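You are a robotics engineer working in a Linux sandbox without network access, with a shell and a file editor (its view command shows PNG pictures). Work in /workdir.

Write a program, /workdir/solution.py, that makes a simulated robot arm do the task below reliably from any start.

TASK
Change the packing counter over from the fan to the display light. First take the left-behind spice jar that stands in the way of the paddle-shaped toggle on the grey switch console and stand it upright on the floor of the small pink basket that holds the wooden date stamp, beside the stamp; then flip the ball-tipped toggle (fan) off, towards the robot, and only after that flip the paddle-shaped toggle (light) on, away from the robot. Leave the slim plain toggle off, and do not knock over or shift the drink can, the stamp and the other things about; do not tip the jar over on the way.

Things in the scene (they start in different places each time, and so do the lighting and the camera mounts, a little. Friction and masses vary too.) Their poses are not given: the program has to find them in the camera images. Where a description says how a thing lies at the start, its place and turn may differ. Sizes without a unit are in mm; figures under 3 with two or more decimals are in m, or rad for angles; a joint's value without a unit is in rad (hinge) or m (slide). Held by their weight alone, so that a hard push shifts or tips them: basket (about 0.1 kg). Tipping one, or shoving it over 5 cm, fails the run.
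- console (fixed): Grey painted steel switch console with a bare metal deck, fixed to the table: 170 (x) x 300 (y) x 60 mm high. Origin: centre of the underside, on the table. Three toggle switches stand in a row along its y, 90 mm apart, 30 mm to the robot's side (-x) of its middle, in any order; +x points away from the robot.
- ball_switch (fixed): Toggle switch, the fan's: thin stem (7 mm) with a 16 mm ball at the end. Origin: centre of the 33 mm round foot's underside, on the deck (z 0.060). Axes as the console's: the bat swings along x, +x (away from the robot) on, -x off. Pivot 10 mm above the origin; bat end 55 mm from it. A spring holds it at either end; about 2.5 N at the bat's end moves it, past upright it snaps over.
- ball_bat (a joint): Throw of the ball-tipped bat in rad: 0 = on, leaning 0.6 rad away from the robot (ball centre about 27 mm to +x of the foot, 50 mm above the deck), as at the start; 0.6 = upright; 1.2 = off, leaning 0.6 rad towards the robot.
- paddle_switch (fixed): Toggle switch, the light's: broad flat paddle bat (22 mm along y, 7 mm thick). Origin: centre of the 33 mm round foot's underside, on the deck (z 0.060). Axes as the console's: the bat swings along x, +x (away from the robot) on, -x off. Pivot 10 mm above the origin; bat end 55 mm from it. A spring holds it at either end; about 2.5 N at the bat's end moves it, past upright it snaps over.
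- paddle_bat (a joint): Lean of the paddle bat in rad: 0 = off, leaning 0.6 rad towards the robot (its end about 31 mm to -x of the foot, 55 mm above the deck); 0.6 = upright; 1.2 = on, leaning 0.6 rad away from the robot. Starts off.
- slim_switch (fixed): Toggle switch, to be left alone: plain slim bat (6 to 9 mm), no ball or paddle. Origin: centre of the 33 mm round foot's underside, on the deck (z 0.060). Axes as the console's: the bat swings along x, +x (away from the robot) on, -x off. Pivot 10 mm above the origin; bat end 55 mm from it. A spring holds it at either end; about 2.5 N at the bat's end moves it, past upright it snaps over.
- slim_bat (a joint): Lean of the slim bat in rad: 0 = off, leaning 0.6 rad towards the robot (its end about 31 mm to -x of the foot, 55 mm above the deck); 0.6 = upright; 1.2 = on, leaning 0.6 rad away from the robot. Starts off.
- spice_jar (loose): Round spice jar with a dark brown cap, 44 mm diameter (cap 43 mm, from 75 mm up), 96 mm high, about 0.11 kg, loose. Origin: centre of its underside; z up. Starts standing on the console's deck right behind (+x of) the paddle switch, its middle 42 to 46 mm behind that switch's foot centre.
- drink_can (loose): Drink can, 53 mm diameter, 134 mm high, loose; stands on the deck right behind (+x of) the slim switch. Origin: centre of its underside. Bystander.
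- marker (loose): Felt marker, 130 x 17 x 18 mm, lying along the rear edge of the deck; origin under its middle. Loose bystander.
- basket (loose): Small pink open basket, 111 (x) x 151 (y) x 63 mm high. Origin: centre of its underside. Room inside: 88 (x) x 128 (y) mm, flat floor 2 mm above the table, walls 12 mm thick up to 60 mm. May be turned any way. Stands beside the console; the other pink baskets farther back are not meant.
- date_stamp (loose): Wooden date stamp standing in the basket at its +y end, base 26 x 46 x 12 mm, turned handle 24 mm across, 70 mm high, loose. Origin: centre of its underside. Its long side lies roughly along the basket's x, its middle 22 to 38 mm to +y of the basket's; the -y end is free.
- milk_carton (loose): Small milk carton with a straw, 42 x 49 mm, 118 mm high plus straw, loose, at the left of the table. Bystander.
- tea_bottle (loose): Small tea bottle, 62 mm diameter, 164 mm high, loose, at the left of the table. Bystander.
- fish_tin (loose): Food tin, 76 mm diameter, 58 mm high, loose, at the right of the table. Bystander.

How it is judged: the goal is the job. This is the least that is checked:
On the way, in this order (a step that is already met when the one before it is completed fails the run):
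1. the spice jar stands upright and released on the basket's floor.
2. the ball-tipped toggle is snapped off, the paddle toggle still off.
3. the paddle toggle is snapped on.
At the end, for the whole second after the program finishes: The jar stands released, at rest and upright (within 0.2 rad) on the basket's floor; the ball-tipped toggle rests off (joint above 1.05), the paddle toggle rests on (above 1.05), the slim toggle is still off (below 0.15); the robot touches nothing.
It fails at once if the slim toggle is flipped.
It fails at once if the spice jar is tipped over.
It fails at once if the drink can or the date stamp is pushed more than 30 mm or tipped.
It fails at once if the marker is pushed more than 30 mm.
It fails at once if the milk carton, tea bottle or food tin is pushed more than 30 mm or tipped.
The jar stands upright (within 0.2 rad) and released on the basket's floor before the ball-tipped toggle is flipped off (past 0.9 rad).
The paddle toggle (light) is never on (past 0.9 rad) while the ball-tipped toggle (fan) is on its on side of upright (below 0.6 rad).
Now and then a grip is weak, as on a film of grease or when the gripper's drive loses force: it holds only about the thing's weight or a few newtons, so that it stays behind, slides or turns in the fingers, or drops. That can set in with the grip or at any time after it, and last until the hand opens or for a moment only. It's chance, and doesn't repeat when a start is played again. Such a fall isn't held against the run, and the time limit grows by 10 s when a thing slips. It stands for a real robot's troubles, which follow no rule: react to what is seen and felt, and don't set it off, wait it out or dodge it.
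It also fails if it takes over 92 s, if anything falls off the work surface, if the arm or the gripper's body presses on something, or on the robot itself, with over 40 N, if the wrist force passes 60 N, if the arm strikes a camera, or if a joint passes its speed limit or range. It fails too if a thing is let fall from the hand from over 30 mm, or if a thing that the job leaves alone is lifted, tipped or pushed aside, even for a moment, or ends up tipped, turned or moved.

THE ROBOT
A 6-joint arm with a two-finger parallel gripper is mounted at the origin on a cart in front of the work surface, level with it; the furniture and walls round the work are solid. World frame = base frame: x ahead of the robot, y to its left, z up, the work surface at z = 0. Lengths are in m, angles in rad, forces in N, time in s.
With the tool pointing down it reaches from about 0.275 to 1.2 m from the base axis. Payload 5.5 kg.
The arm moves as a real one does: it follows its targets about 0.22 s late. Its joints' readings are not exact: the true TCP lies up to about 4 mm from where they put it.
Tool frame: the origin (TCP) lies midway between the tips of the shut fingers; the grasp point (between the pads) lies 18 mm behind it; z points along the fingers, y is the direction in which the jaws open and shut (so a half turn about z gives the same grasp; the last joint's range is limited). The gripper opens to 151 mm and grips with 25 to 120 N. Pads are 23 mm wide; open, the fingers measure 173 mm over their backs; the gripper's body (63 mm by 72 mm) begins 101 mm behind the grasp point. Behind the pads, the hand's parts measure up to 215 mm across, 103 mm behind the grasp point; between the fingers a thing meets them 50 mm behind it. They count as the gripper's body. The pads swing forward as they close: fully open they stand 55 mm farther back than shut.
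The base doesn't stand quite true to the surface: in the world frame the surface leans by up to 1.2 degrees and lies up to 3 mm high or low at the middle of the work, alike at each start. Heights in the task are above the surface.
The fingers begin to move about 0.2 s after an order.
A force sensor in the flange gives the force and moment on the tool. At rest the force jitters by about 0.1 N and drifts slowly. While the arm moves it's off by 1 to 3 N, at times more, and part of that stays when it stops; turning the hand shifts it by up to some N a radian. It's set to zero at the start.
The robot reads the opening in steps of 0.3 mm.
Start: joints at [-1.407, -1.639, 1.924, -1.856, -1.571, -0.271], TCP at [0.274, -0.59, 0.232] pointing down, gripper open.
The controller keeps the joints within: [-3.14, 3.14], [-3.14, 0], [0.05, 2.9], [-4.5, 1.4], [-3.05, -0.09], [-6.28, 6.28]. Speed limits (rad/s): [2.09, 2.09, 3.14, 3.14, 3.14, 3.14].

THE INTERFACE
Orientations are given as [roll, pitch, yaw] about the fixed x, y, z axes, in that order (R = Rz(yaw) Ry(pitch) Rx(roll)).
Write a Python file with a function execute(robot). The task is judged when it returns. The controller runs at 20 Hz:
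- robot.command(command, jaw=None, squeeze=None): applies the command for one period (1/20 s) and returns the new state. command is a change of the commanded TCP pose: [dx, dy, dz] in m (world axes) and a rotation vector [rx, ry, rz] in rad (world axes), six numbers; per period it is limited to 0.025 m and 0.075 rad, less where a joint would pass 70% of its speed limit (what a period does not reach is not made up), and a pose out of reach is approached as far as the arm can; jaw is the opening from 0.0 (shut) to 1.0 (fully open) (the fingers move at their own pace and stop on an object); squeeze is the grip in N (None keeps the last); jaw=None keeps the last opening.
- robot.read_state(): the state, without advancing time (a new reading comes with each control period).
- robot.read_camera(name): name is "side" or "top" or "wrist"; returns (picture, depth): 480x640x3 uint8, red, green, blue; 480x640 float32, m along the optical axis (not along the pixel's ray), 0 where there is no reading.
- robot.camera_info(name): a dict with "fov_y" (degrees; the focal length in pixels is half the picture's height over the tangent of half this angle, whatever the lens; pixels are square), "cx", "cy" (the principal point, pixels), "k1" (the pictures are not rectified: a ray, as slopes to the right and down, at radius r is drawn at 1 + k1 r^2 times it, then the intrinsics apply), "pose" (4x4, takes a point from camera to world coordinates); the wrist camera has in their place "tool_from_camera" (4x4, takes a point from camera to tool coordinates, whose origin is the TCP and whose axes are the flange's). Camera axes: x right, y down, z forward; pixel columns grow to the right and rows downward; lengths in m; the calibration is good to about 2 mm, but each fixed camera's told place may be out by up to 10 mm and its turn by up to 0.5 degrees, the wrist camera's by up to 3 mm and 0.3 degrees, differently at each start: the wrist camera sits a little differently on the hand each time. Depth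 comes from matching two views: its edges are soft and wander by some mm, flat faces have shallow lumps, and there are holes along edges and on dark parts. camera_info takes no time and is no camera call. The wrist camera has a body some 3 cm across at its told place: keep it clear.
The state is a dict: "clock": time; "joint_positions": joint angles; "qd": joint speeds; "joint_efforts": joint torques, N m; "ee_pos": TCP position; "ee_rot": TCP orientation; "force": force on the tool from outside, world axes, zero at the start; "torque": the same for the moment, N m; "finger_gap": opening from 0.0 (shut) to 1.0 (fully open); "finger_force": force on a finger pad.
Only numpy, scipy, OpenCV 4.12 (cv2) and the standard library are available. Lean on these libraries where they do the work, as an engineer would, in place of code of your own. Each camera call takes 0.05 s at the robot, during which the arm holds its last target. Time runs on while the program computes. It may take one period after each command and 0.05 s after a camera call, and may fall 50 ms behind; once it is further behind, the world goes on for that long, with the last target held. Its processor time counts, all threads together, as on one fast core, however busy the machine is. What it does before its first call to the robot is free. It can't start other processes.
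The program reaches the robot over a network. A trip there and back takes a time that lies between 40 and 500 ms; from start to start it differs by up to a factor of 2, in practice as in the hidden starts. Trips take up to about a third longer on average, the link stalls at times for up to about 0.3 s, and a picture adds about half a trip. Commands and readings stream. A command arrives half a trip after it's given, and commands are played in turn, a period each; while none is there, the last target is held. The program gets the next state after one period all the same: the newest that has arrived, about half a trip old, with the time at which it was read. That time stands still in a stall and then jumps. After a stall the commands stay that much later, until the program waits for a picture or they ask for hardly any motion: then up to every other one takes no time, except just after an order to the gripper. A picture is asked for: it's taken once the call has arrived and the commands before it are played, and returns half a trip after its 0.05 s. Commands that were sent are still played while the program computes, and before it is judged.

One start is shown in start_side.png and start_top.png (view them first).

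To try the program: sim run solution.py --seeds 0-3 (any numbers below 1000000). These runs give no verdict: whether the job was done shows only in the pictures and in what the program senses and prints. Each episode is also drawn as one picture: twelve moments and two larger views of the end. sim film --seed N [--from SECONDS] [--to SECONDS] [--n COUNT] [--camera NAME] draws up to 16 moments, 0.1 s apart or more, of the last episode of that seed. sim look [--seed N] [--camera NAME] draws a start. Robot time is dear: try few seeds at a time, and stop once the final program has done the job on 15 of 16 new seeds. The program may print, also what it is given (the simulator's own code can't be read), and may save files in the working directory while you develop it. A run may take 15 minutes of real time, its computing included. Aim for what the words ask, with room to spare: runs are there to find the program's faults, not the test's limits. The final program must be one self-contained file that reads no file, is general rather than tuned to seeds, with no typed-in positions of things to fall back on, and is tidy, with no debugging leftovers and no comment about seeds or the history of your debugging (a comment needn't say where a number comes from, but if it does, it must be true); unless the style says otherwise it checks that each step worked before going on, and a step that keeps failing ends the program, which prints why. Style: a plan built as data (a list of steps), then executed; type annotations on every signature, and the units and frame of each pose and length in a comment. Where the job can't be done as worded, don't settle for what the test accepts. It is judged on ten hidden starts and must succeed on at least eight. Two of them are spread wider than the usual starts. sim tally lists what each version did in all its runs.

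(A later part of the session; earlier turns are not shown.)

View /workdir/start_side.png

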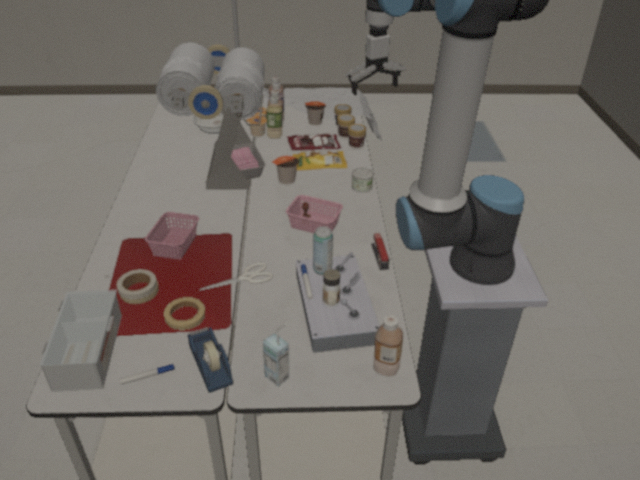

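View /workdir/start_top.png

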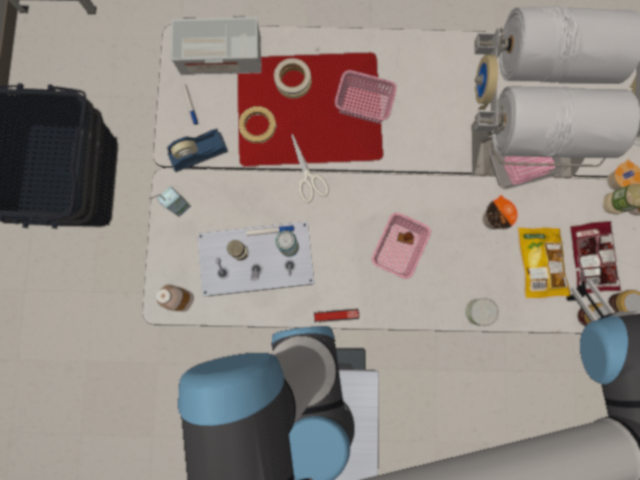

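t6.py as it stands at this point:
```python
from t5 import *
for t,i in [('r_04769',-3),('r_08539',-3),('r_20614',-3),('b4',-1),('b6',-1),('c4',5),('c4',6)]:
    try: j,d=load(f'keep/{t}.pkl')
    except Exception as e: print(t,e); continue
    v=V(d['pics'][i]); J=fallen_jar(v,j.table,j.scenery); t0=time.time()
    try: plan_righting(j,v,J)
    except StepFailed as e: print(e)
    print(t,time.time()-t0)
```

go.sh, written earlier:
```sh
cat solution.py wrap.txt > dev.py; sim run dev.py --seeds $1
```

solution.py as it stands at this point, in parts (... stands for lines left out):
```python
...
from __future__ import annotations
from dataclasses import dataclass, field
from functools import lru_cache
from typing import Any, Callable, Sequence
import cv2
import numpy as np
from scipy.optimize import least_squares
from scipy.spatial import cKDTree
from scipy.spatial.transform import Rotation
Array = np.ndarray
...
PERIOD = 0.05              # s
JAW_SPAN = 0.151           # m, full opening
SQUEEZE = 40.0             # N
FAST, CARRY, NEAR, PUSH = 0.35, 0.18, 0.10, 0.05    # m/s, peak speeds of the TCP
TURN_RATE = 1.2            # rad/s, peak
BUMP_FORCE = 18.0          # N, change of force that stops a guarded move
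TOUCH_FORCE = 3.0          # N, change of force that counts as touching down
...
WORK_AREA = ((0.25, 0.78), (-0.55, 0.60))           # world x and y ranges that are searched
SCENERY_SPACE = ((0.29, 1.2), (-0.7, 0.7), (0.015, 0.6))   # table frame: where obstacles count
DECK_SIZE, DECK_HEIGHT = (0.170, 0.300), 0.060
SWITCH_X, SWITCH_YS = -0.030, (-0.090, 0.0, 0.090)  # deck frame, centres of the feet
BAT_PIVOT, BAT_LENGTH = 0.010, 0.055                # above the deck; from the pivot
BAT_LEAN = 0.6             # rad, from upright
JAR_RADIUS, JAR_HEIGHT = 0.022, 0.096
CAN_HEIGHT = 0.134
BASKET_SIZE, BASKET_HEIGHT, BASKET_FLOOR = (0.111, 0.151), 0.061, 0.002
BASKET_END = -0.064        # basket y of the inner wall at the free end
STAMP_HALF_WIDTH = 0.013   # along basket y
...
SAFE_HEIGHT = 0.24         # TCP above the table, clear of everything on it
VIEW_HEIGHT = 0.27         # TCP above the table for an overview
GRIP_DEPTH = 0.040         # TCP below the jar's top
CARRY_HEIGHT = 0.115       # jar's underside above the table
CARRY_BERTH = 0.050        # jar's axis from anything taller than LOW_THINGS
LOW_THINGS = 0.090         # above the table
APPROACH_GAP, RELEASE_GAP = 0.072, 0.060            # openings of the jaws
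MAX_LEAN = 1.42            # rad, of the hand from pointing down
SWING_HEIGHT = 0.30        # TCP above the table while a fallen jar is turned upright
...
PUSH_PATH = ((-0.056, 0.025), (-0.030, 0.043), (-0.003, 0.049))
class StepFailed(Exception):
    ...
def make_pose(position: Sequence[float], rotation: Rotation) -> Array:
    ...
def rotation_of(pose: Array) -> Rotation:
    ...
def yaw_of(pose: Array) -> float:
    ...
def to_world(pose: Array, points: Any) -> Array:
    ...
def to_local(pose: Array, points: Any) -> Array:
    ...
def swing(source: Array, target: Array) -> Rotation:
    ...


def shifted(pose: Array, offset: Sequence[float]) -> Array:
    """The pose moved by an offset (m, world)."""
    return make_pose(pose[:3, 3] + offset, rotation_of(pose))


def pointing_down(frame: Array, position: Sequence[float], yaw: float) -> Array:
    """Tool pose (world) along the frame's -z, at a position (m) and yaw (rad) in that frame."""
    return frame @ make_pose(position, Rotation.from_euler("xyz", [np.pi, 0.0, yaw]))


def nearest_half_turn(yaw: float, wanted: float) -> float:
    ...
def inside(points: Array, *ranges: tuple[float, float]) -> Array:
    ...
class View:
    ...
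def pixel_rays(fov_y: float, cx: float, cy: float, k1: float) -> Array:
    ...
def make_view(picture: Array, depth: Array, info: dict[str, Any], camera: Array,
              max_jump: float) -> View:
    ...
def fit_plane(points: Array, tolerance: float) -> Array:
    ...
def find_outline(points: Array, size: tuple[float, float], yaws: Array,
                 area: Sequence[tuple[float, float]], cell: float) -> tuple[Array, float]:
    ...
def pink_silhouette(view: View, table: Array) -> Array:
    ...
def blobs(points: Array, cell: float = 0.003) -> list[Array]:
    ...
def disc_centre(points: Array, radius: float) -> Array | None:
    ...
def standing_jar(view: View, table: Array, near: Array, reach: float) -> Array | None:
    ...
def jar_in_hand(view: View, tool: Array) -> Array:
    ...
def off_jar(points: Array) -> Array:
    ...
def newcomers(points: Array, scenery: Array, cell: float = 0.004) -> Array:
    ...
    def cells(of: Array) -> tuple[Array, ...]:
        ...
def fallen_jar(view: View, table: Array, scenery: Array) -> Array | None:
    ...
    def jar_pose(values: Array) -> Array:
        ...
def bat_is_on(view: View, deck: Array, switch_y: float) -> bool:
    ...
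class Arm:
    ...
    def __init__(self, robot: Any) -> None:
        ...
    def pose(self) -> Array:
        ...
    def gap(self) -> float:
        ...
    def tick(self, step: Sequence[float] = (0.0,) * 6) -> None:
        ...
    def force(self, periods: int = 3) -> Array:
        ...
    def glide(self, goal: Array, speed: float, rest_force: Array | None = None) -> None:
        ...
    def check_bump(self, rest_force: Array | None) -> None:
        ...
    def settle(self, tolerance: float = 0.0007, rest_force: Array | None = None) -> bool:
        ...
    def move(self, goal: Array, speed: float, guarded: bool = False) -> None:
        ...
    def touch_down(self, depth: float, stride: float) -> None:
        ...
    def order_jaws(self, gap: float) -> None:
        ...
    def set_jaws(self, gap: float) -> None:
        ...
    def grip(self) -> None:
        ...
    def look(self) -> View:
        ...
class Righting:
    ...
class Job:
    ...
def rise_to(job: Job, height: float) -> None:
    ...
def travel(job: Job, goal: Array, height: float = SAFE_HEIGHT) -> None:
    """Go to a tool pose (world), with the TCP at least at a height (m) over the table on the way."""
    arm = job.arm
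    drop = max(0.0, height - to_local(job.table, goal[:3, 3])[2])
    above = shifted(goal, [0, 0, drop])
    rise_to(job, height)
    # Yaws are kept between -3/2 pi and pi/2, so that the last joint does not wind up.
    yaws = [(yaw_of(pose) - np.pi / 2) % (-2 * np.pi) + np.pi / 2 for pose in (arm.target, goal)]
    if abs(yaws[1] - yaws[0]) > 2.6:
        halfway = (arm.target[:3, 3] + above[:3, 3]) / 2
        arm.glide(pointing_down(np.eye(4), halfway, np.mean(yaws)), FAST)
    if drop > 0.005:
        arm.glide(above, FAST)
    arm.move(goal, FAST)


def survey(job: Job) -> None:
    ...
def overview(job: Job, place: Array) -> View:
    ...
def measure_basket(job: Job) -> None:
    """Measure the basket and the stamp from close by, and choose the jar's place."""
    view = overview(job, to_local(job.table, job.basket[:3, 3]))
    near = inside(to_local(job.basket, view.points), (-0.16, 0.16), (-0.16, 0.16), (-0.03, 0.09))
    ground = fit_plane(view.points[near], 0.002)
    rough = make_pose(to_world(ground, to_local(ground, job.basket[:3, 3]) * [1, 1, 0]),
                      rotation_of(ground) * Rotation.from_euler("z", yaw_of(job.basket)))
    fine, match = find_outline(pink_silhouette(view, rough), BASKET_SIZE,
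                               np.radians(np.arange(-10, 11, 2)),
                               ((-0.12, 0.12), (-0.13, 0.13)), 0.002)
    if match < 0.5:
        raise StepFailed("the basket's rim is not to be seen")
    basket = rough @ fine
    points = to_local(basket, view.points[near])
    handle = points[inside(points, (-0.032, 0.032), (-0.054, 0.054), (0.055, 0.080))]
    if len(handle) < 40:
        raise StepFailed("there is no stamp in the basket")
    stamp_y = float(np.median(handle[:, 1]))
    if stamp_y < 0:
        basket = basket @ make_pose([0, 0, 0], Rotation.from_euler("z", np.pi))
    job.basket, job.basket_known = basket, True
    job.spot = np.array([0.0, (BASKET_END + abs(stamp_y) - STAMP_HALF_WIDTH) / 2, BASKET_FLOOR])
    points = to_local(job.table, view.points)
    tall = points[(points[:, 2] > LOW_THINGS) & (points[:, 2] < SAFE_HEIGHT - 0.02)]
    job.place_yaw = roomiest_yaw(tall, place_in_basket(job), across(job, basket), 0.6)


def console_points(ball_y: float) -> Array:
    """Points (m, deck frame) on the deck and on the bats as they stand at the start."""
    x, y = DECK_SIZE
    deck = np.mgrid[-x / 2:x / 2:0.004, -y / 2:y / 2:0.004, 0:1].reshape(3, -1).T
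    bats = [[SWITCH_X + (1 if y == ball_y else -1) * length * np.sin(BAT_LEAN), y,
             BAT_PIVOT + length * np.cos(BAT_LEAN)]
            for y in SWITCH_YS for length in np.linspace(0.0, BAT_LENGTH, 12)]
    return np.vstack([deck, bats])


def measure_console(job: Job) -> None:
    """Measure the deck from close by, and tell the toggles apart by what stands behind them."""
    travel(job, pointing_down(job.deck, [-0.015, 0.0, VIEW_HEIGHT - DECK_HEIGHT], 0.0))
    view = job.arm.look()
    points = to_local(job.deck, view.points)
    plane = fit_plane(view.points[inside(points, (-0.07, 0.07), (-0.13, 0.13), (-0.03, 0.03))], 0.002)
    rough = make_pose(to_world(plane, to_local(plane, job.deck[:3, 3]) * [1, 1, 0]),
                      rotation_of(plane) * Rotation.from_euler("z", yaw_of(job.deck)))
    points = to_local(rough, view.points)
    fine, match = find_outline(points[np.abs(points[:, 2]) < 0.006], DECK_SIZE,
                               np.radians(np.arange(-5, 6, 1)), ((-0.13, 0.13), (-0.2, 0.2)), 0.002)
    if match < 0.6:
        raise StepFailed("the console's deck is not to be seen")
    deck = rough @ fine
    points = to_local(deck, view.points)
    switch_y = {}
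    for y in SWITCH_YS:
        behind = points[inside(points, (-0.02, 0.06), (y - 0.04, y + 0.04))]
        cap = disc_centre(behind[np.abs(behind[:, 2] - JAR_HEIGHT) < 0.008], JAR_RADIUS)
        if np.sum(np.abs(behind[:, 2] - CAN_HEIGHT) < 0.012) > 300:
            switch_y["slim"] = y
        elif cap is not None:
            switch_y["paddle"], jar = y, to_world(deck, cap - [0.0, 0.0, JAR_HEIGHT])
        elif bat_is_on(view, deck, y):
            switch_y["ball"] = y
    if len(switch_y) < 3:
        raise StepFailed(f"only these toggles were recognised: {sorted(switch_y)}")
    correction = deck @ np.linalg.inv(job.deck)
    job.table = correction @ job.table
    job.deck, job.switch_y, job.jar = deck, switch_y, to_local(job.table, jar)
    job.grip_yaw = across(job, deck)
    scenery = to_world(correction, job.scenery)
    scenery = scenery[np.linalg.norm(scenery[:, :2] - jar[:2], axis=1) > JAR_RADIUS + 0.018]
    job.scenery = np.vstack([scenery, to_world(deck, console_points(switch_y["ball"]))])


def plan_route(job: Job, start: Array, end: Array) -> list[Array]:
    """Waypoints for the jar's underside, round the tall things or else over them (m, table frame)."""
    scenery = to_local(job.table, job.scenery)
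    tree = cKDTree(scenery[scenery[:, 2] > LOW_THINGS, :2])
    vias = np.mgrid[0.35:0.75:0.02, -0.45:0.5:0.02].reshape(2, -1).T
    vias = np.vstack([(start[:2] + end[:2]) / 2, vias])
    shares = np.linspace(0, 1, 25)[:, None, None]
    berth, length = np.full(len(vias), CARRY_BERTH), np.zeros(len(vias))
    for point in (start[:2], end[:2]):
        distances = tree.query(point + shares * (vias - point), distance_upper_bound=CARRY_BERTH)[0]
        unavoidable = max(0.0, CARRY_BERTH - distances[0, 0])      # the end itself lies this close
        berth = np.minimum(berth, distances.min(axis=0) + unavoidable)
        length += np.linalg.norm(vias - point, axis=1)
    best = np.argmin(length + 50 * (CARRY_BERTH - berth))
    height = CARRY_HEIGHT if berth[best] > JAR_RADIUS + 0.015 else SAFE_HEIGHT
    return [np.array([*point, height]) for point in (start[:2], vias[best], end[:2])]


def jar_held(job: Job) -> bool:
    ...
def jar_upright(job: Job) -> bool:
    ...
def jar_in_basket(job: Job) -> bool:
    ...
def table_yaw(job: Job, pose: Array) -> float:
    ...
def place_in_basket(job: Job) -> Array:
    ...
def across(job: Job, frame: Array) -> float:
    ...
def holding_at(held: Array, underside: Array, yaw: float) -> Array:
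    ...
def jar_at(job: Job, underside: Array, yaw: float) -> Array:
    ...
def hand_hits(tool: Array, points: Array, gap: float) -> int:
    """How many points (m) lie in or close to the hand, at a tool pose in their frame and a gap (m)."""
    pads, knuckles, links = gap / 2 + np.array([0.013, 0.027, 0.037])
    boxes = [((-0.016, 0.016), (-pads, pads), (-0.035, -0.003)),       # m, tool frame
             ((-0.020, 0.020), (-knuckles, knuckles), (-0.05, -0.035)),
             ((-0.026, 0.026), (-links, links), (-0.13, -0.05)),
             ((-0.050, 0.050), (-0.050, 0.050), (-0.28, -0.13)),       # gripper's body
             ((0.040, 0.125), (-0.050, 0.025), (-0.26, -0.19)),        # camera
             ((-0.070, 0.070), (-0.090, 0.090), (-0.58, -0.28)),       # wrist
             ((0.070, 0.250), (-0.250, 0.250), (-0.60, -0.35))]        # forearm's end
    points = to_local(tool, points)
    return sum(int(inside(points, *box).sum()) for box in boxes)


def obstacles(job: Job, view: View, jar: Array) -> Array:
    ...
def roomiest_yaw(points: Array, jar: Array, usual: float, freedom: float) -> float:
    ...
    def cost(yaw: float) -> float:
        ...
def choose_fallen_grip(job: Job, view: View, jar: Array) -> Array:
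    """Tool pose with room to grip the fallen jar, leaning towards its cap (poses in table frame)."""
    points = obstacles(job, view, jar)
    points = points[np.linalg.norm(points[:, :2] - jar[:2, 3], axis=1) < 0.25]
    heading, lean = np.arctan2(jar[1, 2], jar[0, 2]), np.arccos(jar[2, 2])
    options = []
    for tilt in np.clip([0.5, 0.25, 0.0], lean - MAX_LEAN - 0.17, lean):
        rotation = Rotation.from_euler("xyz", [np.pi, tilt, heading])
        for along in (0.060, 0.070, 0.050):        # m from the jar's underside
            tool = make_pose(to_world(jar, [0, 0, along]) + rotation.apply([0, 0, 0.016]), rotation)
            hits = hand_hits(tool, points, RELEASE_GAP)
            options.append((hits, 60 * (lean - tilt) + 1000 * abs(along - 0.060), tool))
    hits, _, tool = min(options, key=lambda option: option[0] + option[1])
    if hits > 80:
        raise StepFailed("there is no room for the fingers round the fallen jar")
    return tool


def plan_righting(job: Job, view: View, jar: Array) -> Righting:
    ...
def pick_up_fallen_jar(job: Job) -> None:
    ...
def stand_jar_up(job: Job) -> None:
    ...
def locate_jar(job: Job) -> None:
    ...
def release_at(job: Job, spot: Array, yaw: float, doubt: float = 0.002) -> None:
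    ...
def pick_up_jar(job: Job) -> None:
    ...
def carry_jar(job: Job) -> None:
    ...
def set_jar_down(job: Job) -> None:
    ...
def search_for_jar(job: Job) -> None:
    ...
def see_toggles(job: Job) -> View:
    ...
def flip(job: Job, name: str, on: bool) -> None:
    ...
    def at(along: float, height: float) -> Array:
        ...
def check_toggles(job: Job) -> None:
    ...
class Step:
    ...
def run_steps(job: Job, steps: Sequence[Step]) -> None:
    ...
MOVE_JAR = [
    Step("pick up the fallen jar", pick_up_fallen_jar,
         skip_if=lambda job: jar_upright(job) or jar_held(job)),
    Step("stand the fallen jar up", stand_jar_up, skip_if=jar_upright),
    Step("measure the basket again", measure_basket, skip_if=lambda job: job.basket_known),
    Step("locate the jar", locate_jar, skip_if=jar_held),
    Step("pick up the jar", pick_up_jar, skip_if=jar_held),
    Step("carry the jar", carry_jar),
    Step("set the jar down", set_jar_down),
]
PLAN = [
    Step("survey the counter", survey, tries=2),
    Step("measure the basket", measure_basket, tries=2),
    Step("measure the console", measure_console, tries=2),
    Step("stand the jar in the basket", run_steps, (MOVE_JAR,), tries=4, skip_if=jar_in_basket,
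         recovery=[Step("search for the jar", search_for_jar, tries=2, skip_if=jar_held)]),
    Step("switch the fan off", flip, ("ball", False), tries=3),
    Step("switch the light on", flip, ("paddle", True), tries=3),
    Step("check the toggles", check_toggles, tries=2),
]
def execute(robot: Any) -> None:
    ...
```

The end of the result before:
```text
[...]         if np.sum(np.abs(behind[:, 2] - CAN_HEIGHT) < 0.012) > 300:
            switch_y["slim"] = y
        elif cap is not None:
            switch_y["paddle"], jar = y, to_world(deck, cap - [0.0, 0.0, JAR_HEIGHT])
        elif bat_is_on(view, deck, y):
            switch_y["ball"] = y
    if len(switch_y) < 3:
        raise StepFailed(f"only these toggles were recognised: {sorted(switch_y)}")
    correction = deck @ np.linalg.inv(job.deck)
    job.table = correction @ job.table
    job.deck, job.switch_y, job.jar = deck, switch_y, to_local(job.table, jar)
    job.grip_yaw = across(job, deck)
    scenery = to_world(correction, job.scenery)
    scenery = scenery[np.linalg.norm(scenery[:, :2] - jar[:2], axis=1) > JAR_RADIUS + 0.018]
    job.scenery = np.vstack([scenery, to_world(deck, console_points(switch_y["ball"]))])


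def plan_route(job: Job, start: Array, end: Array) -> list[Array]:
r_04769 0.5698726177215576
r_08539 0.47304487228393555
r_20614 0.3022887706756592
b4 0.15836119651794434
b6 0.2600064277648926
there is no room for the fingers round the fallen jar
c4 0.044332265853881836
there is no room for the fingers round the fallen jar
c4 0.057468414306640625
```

```bash
cd /workdir; python3 - <<'E'
s=open('solution.py').read()
def rep(a,b):
    global s
    assert s.count(a)==1,(a,s.count(a)); s=s.replace(a,b)
rep('with the TCP at least at a height (m) over the table on the way.','crossing over with the TCP at a height (m) above the table.')
rep('''    plane = fit_plane(view.points[inside(points, (-0.07, 0.07), (-0.13, 0.13), (-0.03, 0.03))], 0.002)
    rough = make_pose(to_world(plane, to_local(plane, job.deck[:3, 3]) * [1, 1, 0]),
                      rotation_of(plane) * Rotation.from_euler("z", yaw_of(job.deck)))
''','''    near = inside(points, (-0.07, 0.07), (-0.13, 0.13), (-0.03, 0.03))
    rough = laid_on(fit_plane(view.points[near], 0.002), job.deck)
''')
rep('''    ground = fit_plane(view.points[near], 0.002)
    rough = make_pose(to_world(ground, to_local(ground, job.basket[:3, 3]) * [1, 1, 0]),
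                      rotation_of(ground) * Rotation.from_euler("z", yaw_of(job.basket)))
''','''    rough = laid_on(fit_plane(view.points[near], 0.002), job.basket)
''')
rep('''def pointing_down(''','''def laid_on(plane: Array, pose: Array) -> Array:
    """The pose (world) laid flat on the xy plane of another, keeping its place and heading."""
    return make_pose(to_world(plane, to_local(plane, pose[:3, 3]) * [1, 1, 0]),
                     rotation_of(plane) * Rotation.from_euler("z", yaw_of(pose)))


def pointing_down(''')
rep('''    correction = deck @ np.linalg.inv(job.deck)
''','''    # What the top camera saw is moved and tilted to agree with the closer view.
    correction = make_pose(deck[:3, 3], rotation_of(rough)) @ np.linalg.inv(job.deck)
''')
rep('if match < 0.6:','if match < 0.55:')
rep("Waypoints for the jar's underside, round the tall things or else over them (m, table frame).","The jar's underside's way round the tall things, or else over them (m, table frame).")
rep("How many points (m) lie in or close to the hand, at a tool pose in their frame and a gap (m).","How many points (m) the hand comes close to, at a tool pose in their frame and a gap (m).")
rep("Tool pose with room to grip the fallen jar, leaning towards its cap (poses in table frame).","Tool pose with room to grip the fallen jar, leaning to its cap (poses in table frame).")
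rep('''    x, y = DECK_SIZE
    deck = np.mgrid[-x / 2:x / 2:0.004, -y / 2:y / 2:0.004, 0:1]''','''    half_x, half_y = np.divide(DECK_SIZE, 2)
    deck = np.mgrid[-half_x:half_x:0.004, -half_y:half_y:0.004, 0:1]''')
open('solution.py','w').write(s)
E
awk 'length>100' solution.py; python3 t6.py | tail -3; sim run solution.py --seeds 100-107 | grep -v -e 'done: survey' -e 'done: measure' -e 'done: locate' -e printed
```

```text
c4 0.03116774559020996
there is no room for the fingers round the fallen jar
c4 3.3798696994781494
seed 100: ran (66.08 s, 2.48 s of it while the program computed)
  peaks (forces smoothed over 0.04 s; joint_speed as a share of its limit): {'wrist_N': 8.1, 'joint_speed': 0.37}
    Trying again to stand the jar in the basket: could not pick up the jar: the grip on the jar is weak
     23.6 s  done: search for the jar
     31.0 s  done: pick up the jar
     36.1 s  done: carry the jar
     43.9 s  done: set the jar down
     43.9 s  done: stand the jar in the basket
     55.1 s  done: switch the fan off
     63.9 s  done: switch the light on
     64.5 s  done: check the toggles
seed 101: ran (47.35 s, 1.27 s of it while the program computed)
  peaks (forces smoothed over 0.04 s; joint_speed as a share of its limit): {'wrist_N': 7.3, 'joint_speed': 0.46}
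     14.4 s  done: pick up the jar
     18.6 s  done: carry the jar
     25.8 s  done: set the jar down
     25.8 s  done: stand the jar in the basket
     36.9 s  done: switch the fan off
     45.4 s  done: switch the light on
     45.9 s  done: check the toggles
seed 102: ran (48.25 s, 2.28 s of it while the program computed)
  peaks (forces smoothed over 0.04 s; joint_speed as a share of its limit): {'wrist_N': 6.11, 'joint_speed': 0.38}
     15.1 s  done: pick up the jar
     19.5 s  done: carry the jar
     27.2 s  done: set the jar down
     27.2 s  done: stand the jar in the basket
     37.4 s  done: switch the fan off
     46.3 s  done: switch the light on
     46.8 s  done: check the toggles
seed 103: ran (52.28 s, 3.2 s of it while the program computed)
  peaks (forces smoothed over 0.04 s; joint_speed as a share of its limit): {'wrist_N': 13.66, 'joint_speed': 0.55}
     17.0 s  done: pick up the jar
     23.0 s  done: carry the jar
     30.6 s  done: set the jar down
     30.6 s  done: stand the jar in the basket
     40.9 s  done: switch the fan off
     50.2 s  done: switch the light on
     50.8 s  done: check the toggles
seed 104: ran (47.51 s, 1.54 s of it while the program computed)
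  peaks (forces smoothed over 0.04 s; joint_speed as a share of its limit): {'wrist_N': 5.54, 'joint_speed': 0.34}
     13.8 s  done: pick up the jar
     18.1 s  done: carry the jar
     25.4 s  done: set the jar down
     25.4 s  done: stand the jar in the basket
     36.4 s  done: switch the fan off
     45.5 s  done: switch the light on
     46.0 s  done: check the toggles
seed 105: ran (48.83 s, 1.19 s of it while the program computed)
  peaks (forces smoothed over 0.04 s; joint_speed as a share of its limit): {'wrist_N': 14.97, 'joint_speed': 0.38}
     13.6 s  done: pick up the jar
     20.4 s  done: carry the jar
     27.5 s  done: set the jar down
     27.5 s  done: stand the jar in the basket
     38.6 s  done: switch the fan off
     46.9 s  done: switch the light on
     47.4 s  done: check the toggles
seed 106: ran (47.14 s, 1.39 s of it while the program computed)
  peaks (forces smoothed over 0.04 s; joint_speed as a share of its limit): {'wrist_N': 6.43, 'joint_speed': 0.42}
     14.3 s  done: pick up the jar
     19.9 s  done: carry the jar
     27.1 s  done: set the jar down
     27.1 s  done: stand the jar in the basket
     37.5 s  done: switch the fan off
     45.3 s  done: switch the light on
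     45.7 s  done: check the toggles
seed 107: ran (49.63 s, 1.38 s of it while the program computed)
  peaks (forces smoothed over 0.04 s; joint_speed as a share of its limit): {'wrist_N': 5.97, 'joint_speed': 0.34}
     15.1 s  done: pick up the jar
     19.0 s  done: carry the jar
     27.4 s  done: set the jar down
     27.4 s  done: stand the jar in the basket
     38.5 s  done: switch the fan off
     47.7 s  done: switch the light on
     48.2 s  done: check the toggles
seed 100 drawn, picture: /workdir/pics/film_38_100.png
seed 101 drawn, picture: /workdir/pics/film_38_101.png
seed 102 drawn, picture: /workdir/pics/film_38_102.png
seed 103 drawn, picture: /workdir/pics/film_38_103.png
seed 104 drawn, picture: /workdir/pics/film_38_104.png
seed 105 drawn, picture: /workdir/pics/film_38_105.png
seed 106 drawn, picture: /workdir/pics/film_38_106.png
seed 107 drawn, picture: /workdir/pics/film_38_107.png
8 run
```

```bash
cd /workdir; sim run solution.py --seeds 108-115 | grep -v -e 'done: survey' -e 'done: measure' -e 'done: locate' -e printed -e 'done: pick' -e 'done: carry' -e 'done: set' -e drawn; python3 - <<'E'
import cv2,glob,numpy as np
for k,r in enumerate((range(100,108),range(108,116))):
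    I=[]
    for s in r:
        im=cv2.imread(sorted(glob.glob(f'pics/film_*_{s}.png'))[-1]); e=im[675:]
        a=cv2.resize(e[:330,100:520],(380,300)); b=cv2.resize(e[130:320,720:1120],(630,300))
        I.append(cv2.putText(np.hstack([a,b]),str(s),(5,290),0,1,(0,255,255),2))
    cv2.imwrite(f'm{k}.png',np.vstack([np.hstack(I[i:i+2]) for i in range(0,8,2)]))
E
```

View /workdir/m0.png

View /workdir/m1.png

```text
seed 108: ran (64.7 s, 2.92 s of it while the program computed)
  peaks (forces smoothed over 0.04 s; joint_speed as a share of its limit): {'wrist_N': 5.91, 'joint_speed': 0.37}
    Trying again to stand the jar in the basket: could not pick up the jar: the grip on the jar is weak
     21.9 s  done: search for the jar
     42.1 s  done: stand the jar in the basket
     53.5 s  done: switch the fan off
     62.7 s  done: switch the light on
     63.2 s  done: check the toggles
seed 109: ran (54.93 s, 2.33 s of it while the program computed)
  peaks (forces smoothed over 0.04 s; joint_speed as a share of its limit): {'wrist_N': 7.06, 'joint_speed': 0.54}
     32.9 s  done: stand the jar in the basket
     43.7 s  done: switch the fan off
     52.7 s  done: switch the light on
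     53.4 s  done: check the toggles
seed 110: ran (54.29 s, 2.92 s of it while the program computed)
  peaks (forces smoothed over 0.04 s; joint_speed as a share of its limit): {'wrist_N': 12.96, 'joint_speed': 0.5}
     32.5 s  done: stand the jar in the basket
     42.9 s  done: switch the fan off
     52.2 s  done: switch the light on
     52.8 s  done: check the toggles
seed 111: ran (52.08 s, 2.53 s of it while the program computed)
  peaks (forces smoothed over 0.04 s; joint_speed as a share of its limit): {'wrist_N': 8.56, 'joint_speed': 0.34}
     29.9 s  done: stand the jar in the basket
     41.0 s  done: switch the fan off
     50.1 s  done: switch the light on
     50.7 s  done: check the toggles
seed 112: ran (48.53 s, 1.54 s of it while the program computed)
  peaks (forces smoothed over 0.04 s; joint_speed as a share of its limit): {'wrist_N': 6.98, 'joint_speed': 0.32}
     25.5 s  done: stand the jar in the basket
     37.5 s  done: switch the fan off
     46.6 s  done: switch the light on
     47.1 s  done: check the toggles
seed 113: ran (46.28 s, 1.53 s of it while the program computed)
  peaks (forces smoothed over 0.04 s; joint_speed as a share of its limit): {'wrist_N': 9.25, 'joint_speed': 0.37}
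     26.5 s  done: stand the jar in the basket
     36.6 s  done: switch the fan off
     44.5 s  done: switch the light on
     44.9 s  done: check the toggles
seed 114: ran (50.83 s, 2.45 s of it while the program computed)
  peaks (forces smoothed over 0.04 s; joint_speed as a share of its limit): {'wrist_N': 10.84, 'joint_speed': 0.59}
     29.6 s  done: stand the jar in the basket
     40.0 s  done: switch the fan off
     48.8 s  done: switch the light on
     49.4 s  done: check the toggles
seed 115: ran (52.97 s, 2.84 s of it while the program computed)
  peaks (forces smoothed over 0.04 s; joint_speed as a share of its limit): {'wrist_N': 6.51, 'joint_speed': 0.58}
     30.0 s  done: stand the jar in the basket
     41.7 s  done: switch the fan off
     51.0 s  done: switch the light on
     51.5 s  done: check the toggles
8 run
```

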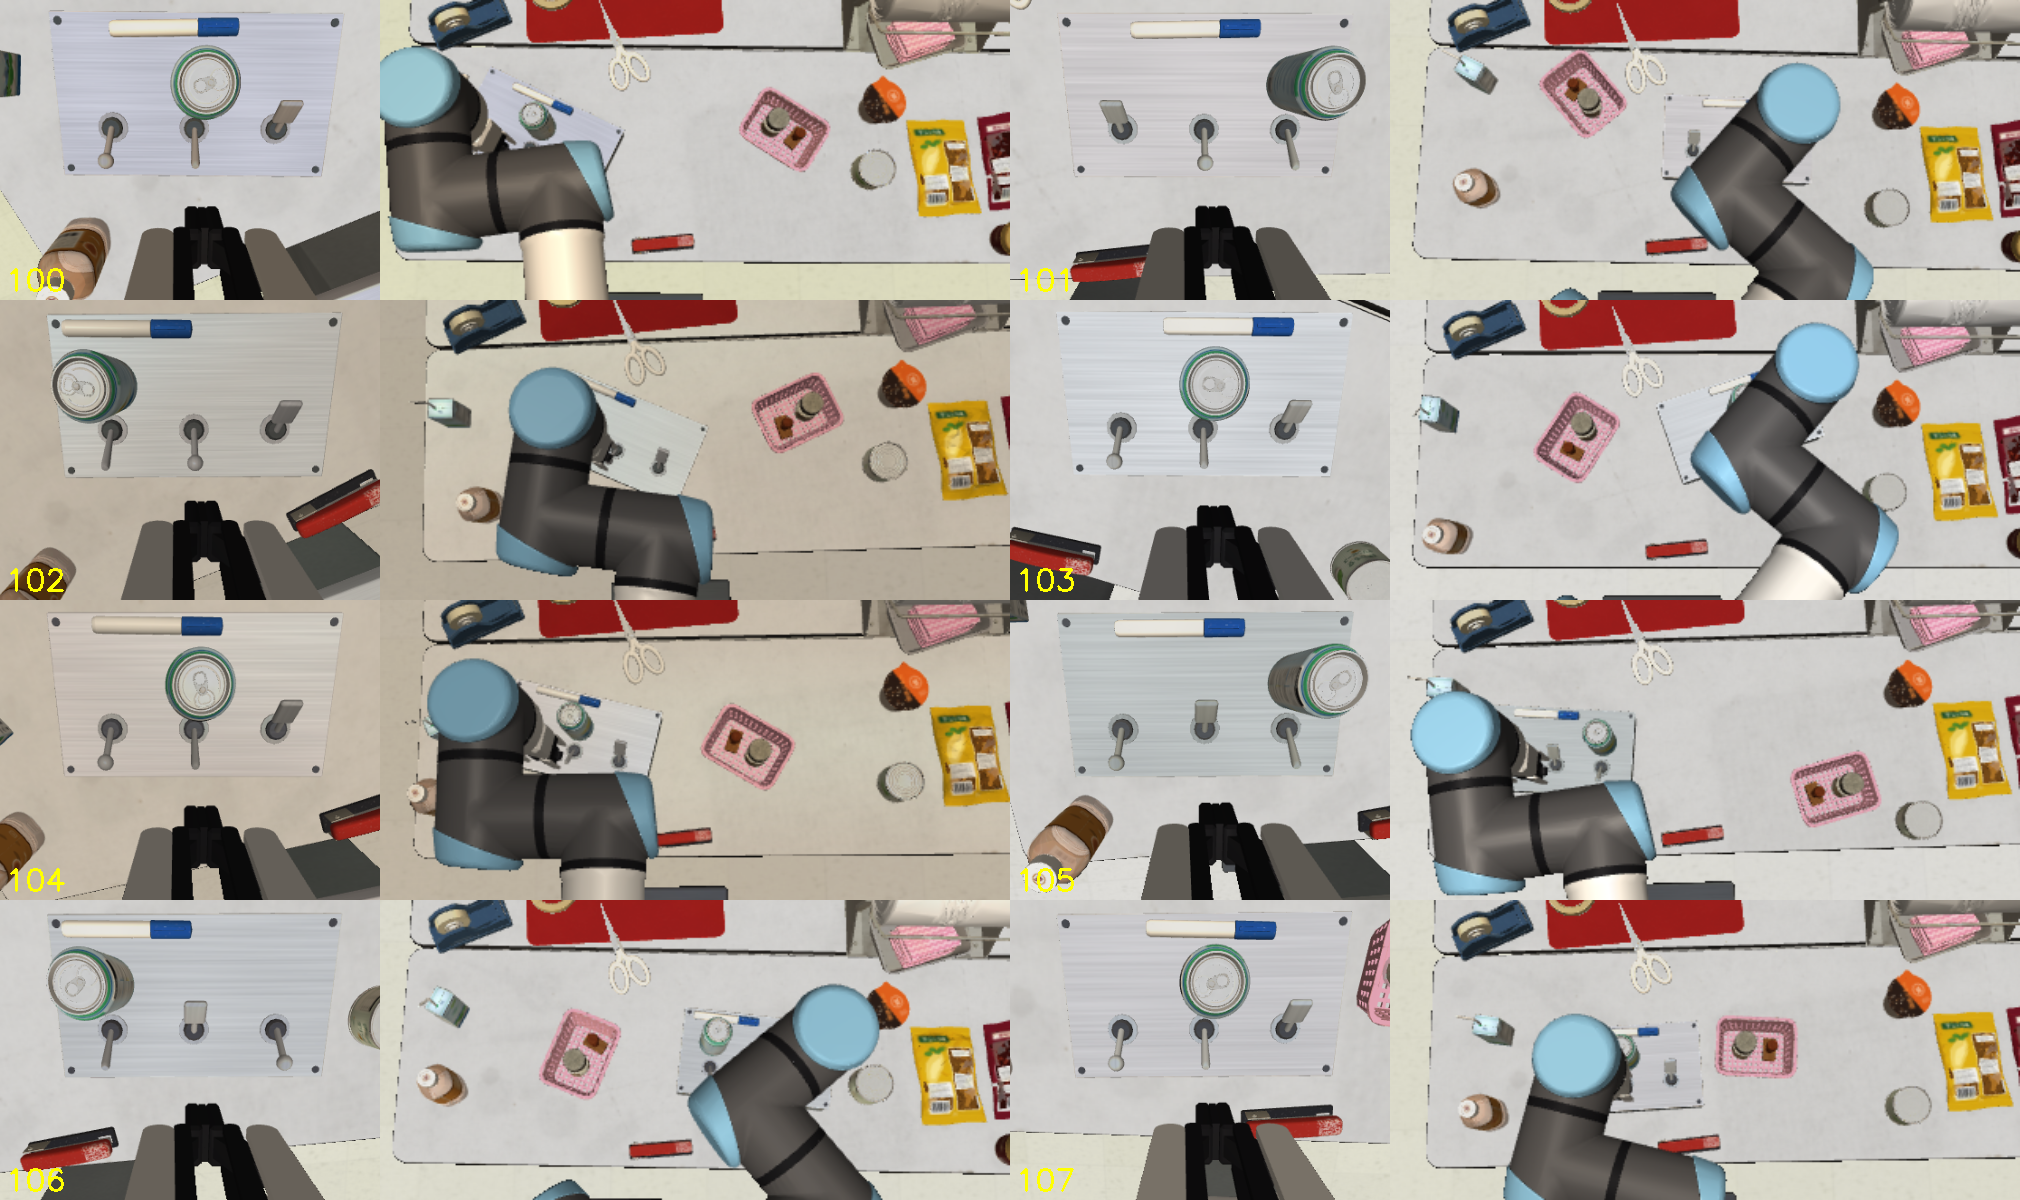

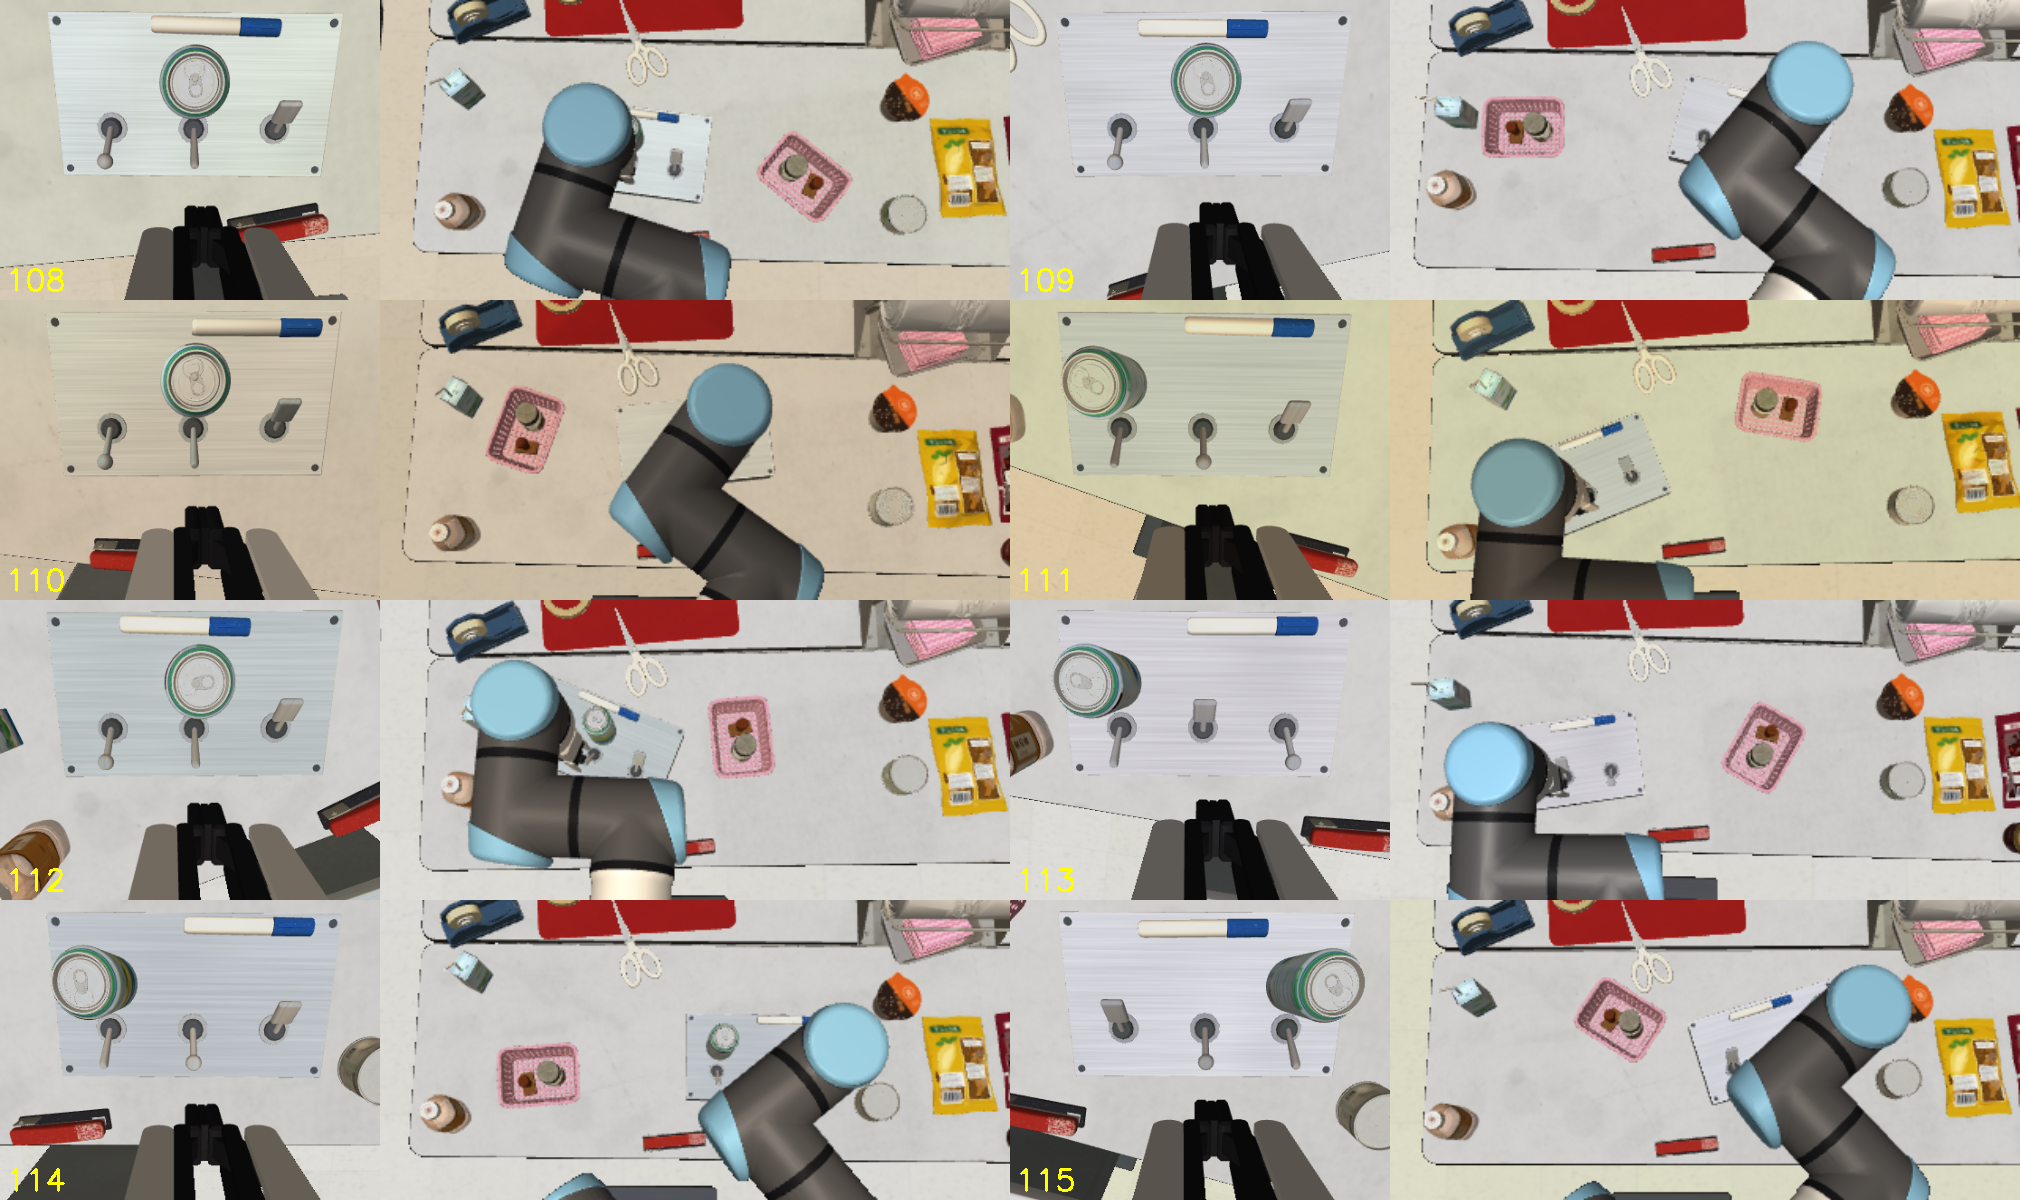

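```bash
cd /workdir; python3 - <<'E'
import ast,re
s=open('solution.py').read(); t=ast.parse(s)
for n in ast.walk(t):
    if isinstance(n,ast.FunctionDef):
        if n.returns is None or any(a.annotation is None and a.arg!='self' for a in n.args.args): print('unannotated',n.name)
        if len(re.findall(r'\b'+n.name+r'\b',s))<2 and n.name not in('execute','__init__'): print('unused',n.name)
for c in set(re.findall(r'\b[A-Z][A-Z_]{3,}\b',s)):
    if len(re.findall(r'\b'+c+r'\b',s))<2: print('unused',c)
print(re.findall(r'seed|pickle|open\(',s))
E
rm -rf dev.py devdrop.py v1.py base.py probe.py t*.py *.txt go.sh show.py viz.py m*.png data keep __pycache__; ls; sim tally | tail -20
```

```text
unused MORPH_CLOSE
unused BORDER_CONSTANT
[]
pics
solution.py
start_side.png
start_top.png
version 1, probe.py: 3 runs, on seeds 1-3; peak wrist force 0 N, highest fall 0 mm, largest shift of a thing to be left alone 1 mm
version 2, probe.py: 2 runs, on seeds 1-2; peak wrist force 2 N, highest fall 0 mm, largest shift of a thing to be left alone 1 mm
version 3, dev.py: 2 runs, on seeds 1-2; peak wrist force 28 N, highest fall 0 mm, largest shift of a thing to be left alone 1 mm
version 4, dev.py: 4 runs, on seeds 1-4; peak wrist force 2 N, highest fall 0 mm, largest shift of a thing to be left alone 1 mm
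version 5, dev.py: 4 runs, on seeds 1-4; peak wrist force 14 N, highest fall 0 mm, largest shift of a thing to be left alone 1 mm
version 6, dev.py: 6 runs, on seeds 5-10; peak wrist force 14 N, highest fall 0 mm, largest shift of a thing to be left alone 1 mm
version 7, devdrop.py: 3 runs, on seeds 4-6; peak wrist force 6 N, highest fall 88 mm, largest shift of a thing to be left alone 5 mm
version 8, devdrop.py: 3 runs, on seeds 4-6; peak wrist force 46 N, highest fall 77 mm, largest shift of a thing to be left alone 9 mm
version 9, devdrop.py: 3 runs, on seeds 4-6; peak wrist force 25 N, highest fall 87 mm, largest shift of a thing to be left alone 8 mm
version 10, solution.py as it stands: 16 runs, on seeds 100-115; peak wrist force 15 N, highest fall 0 mm, largest shift of a thing to be left alone 1 mm
```

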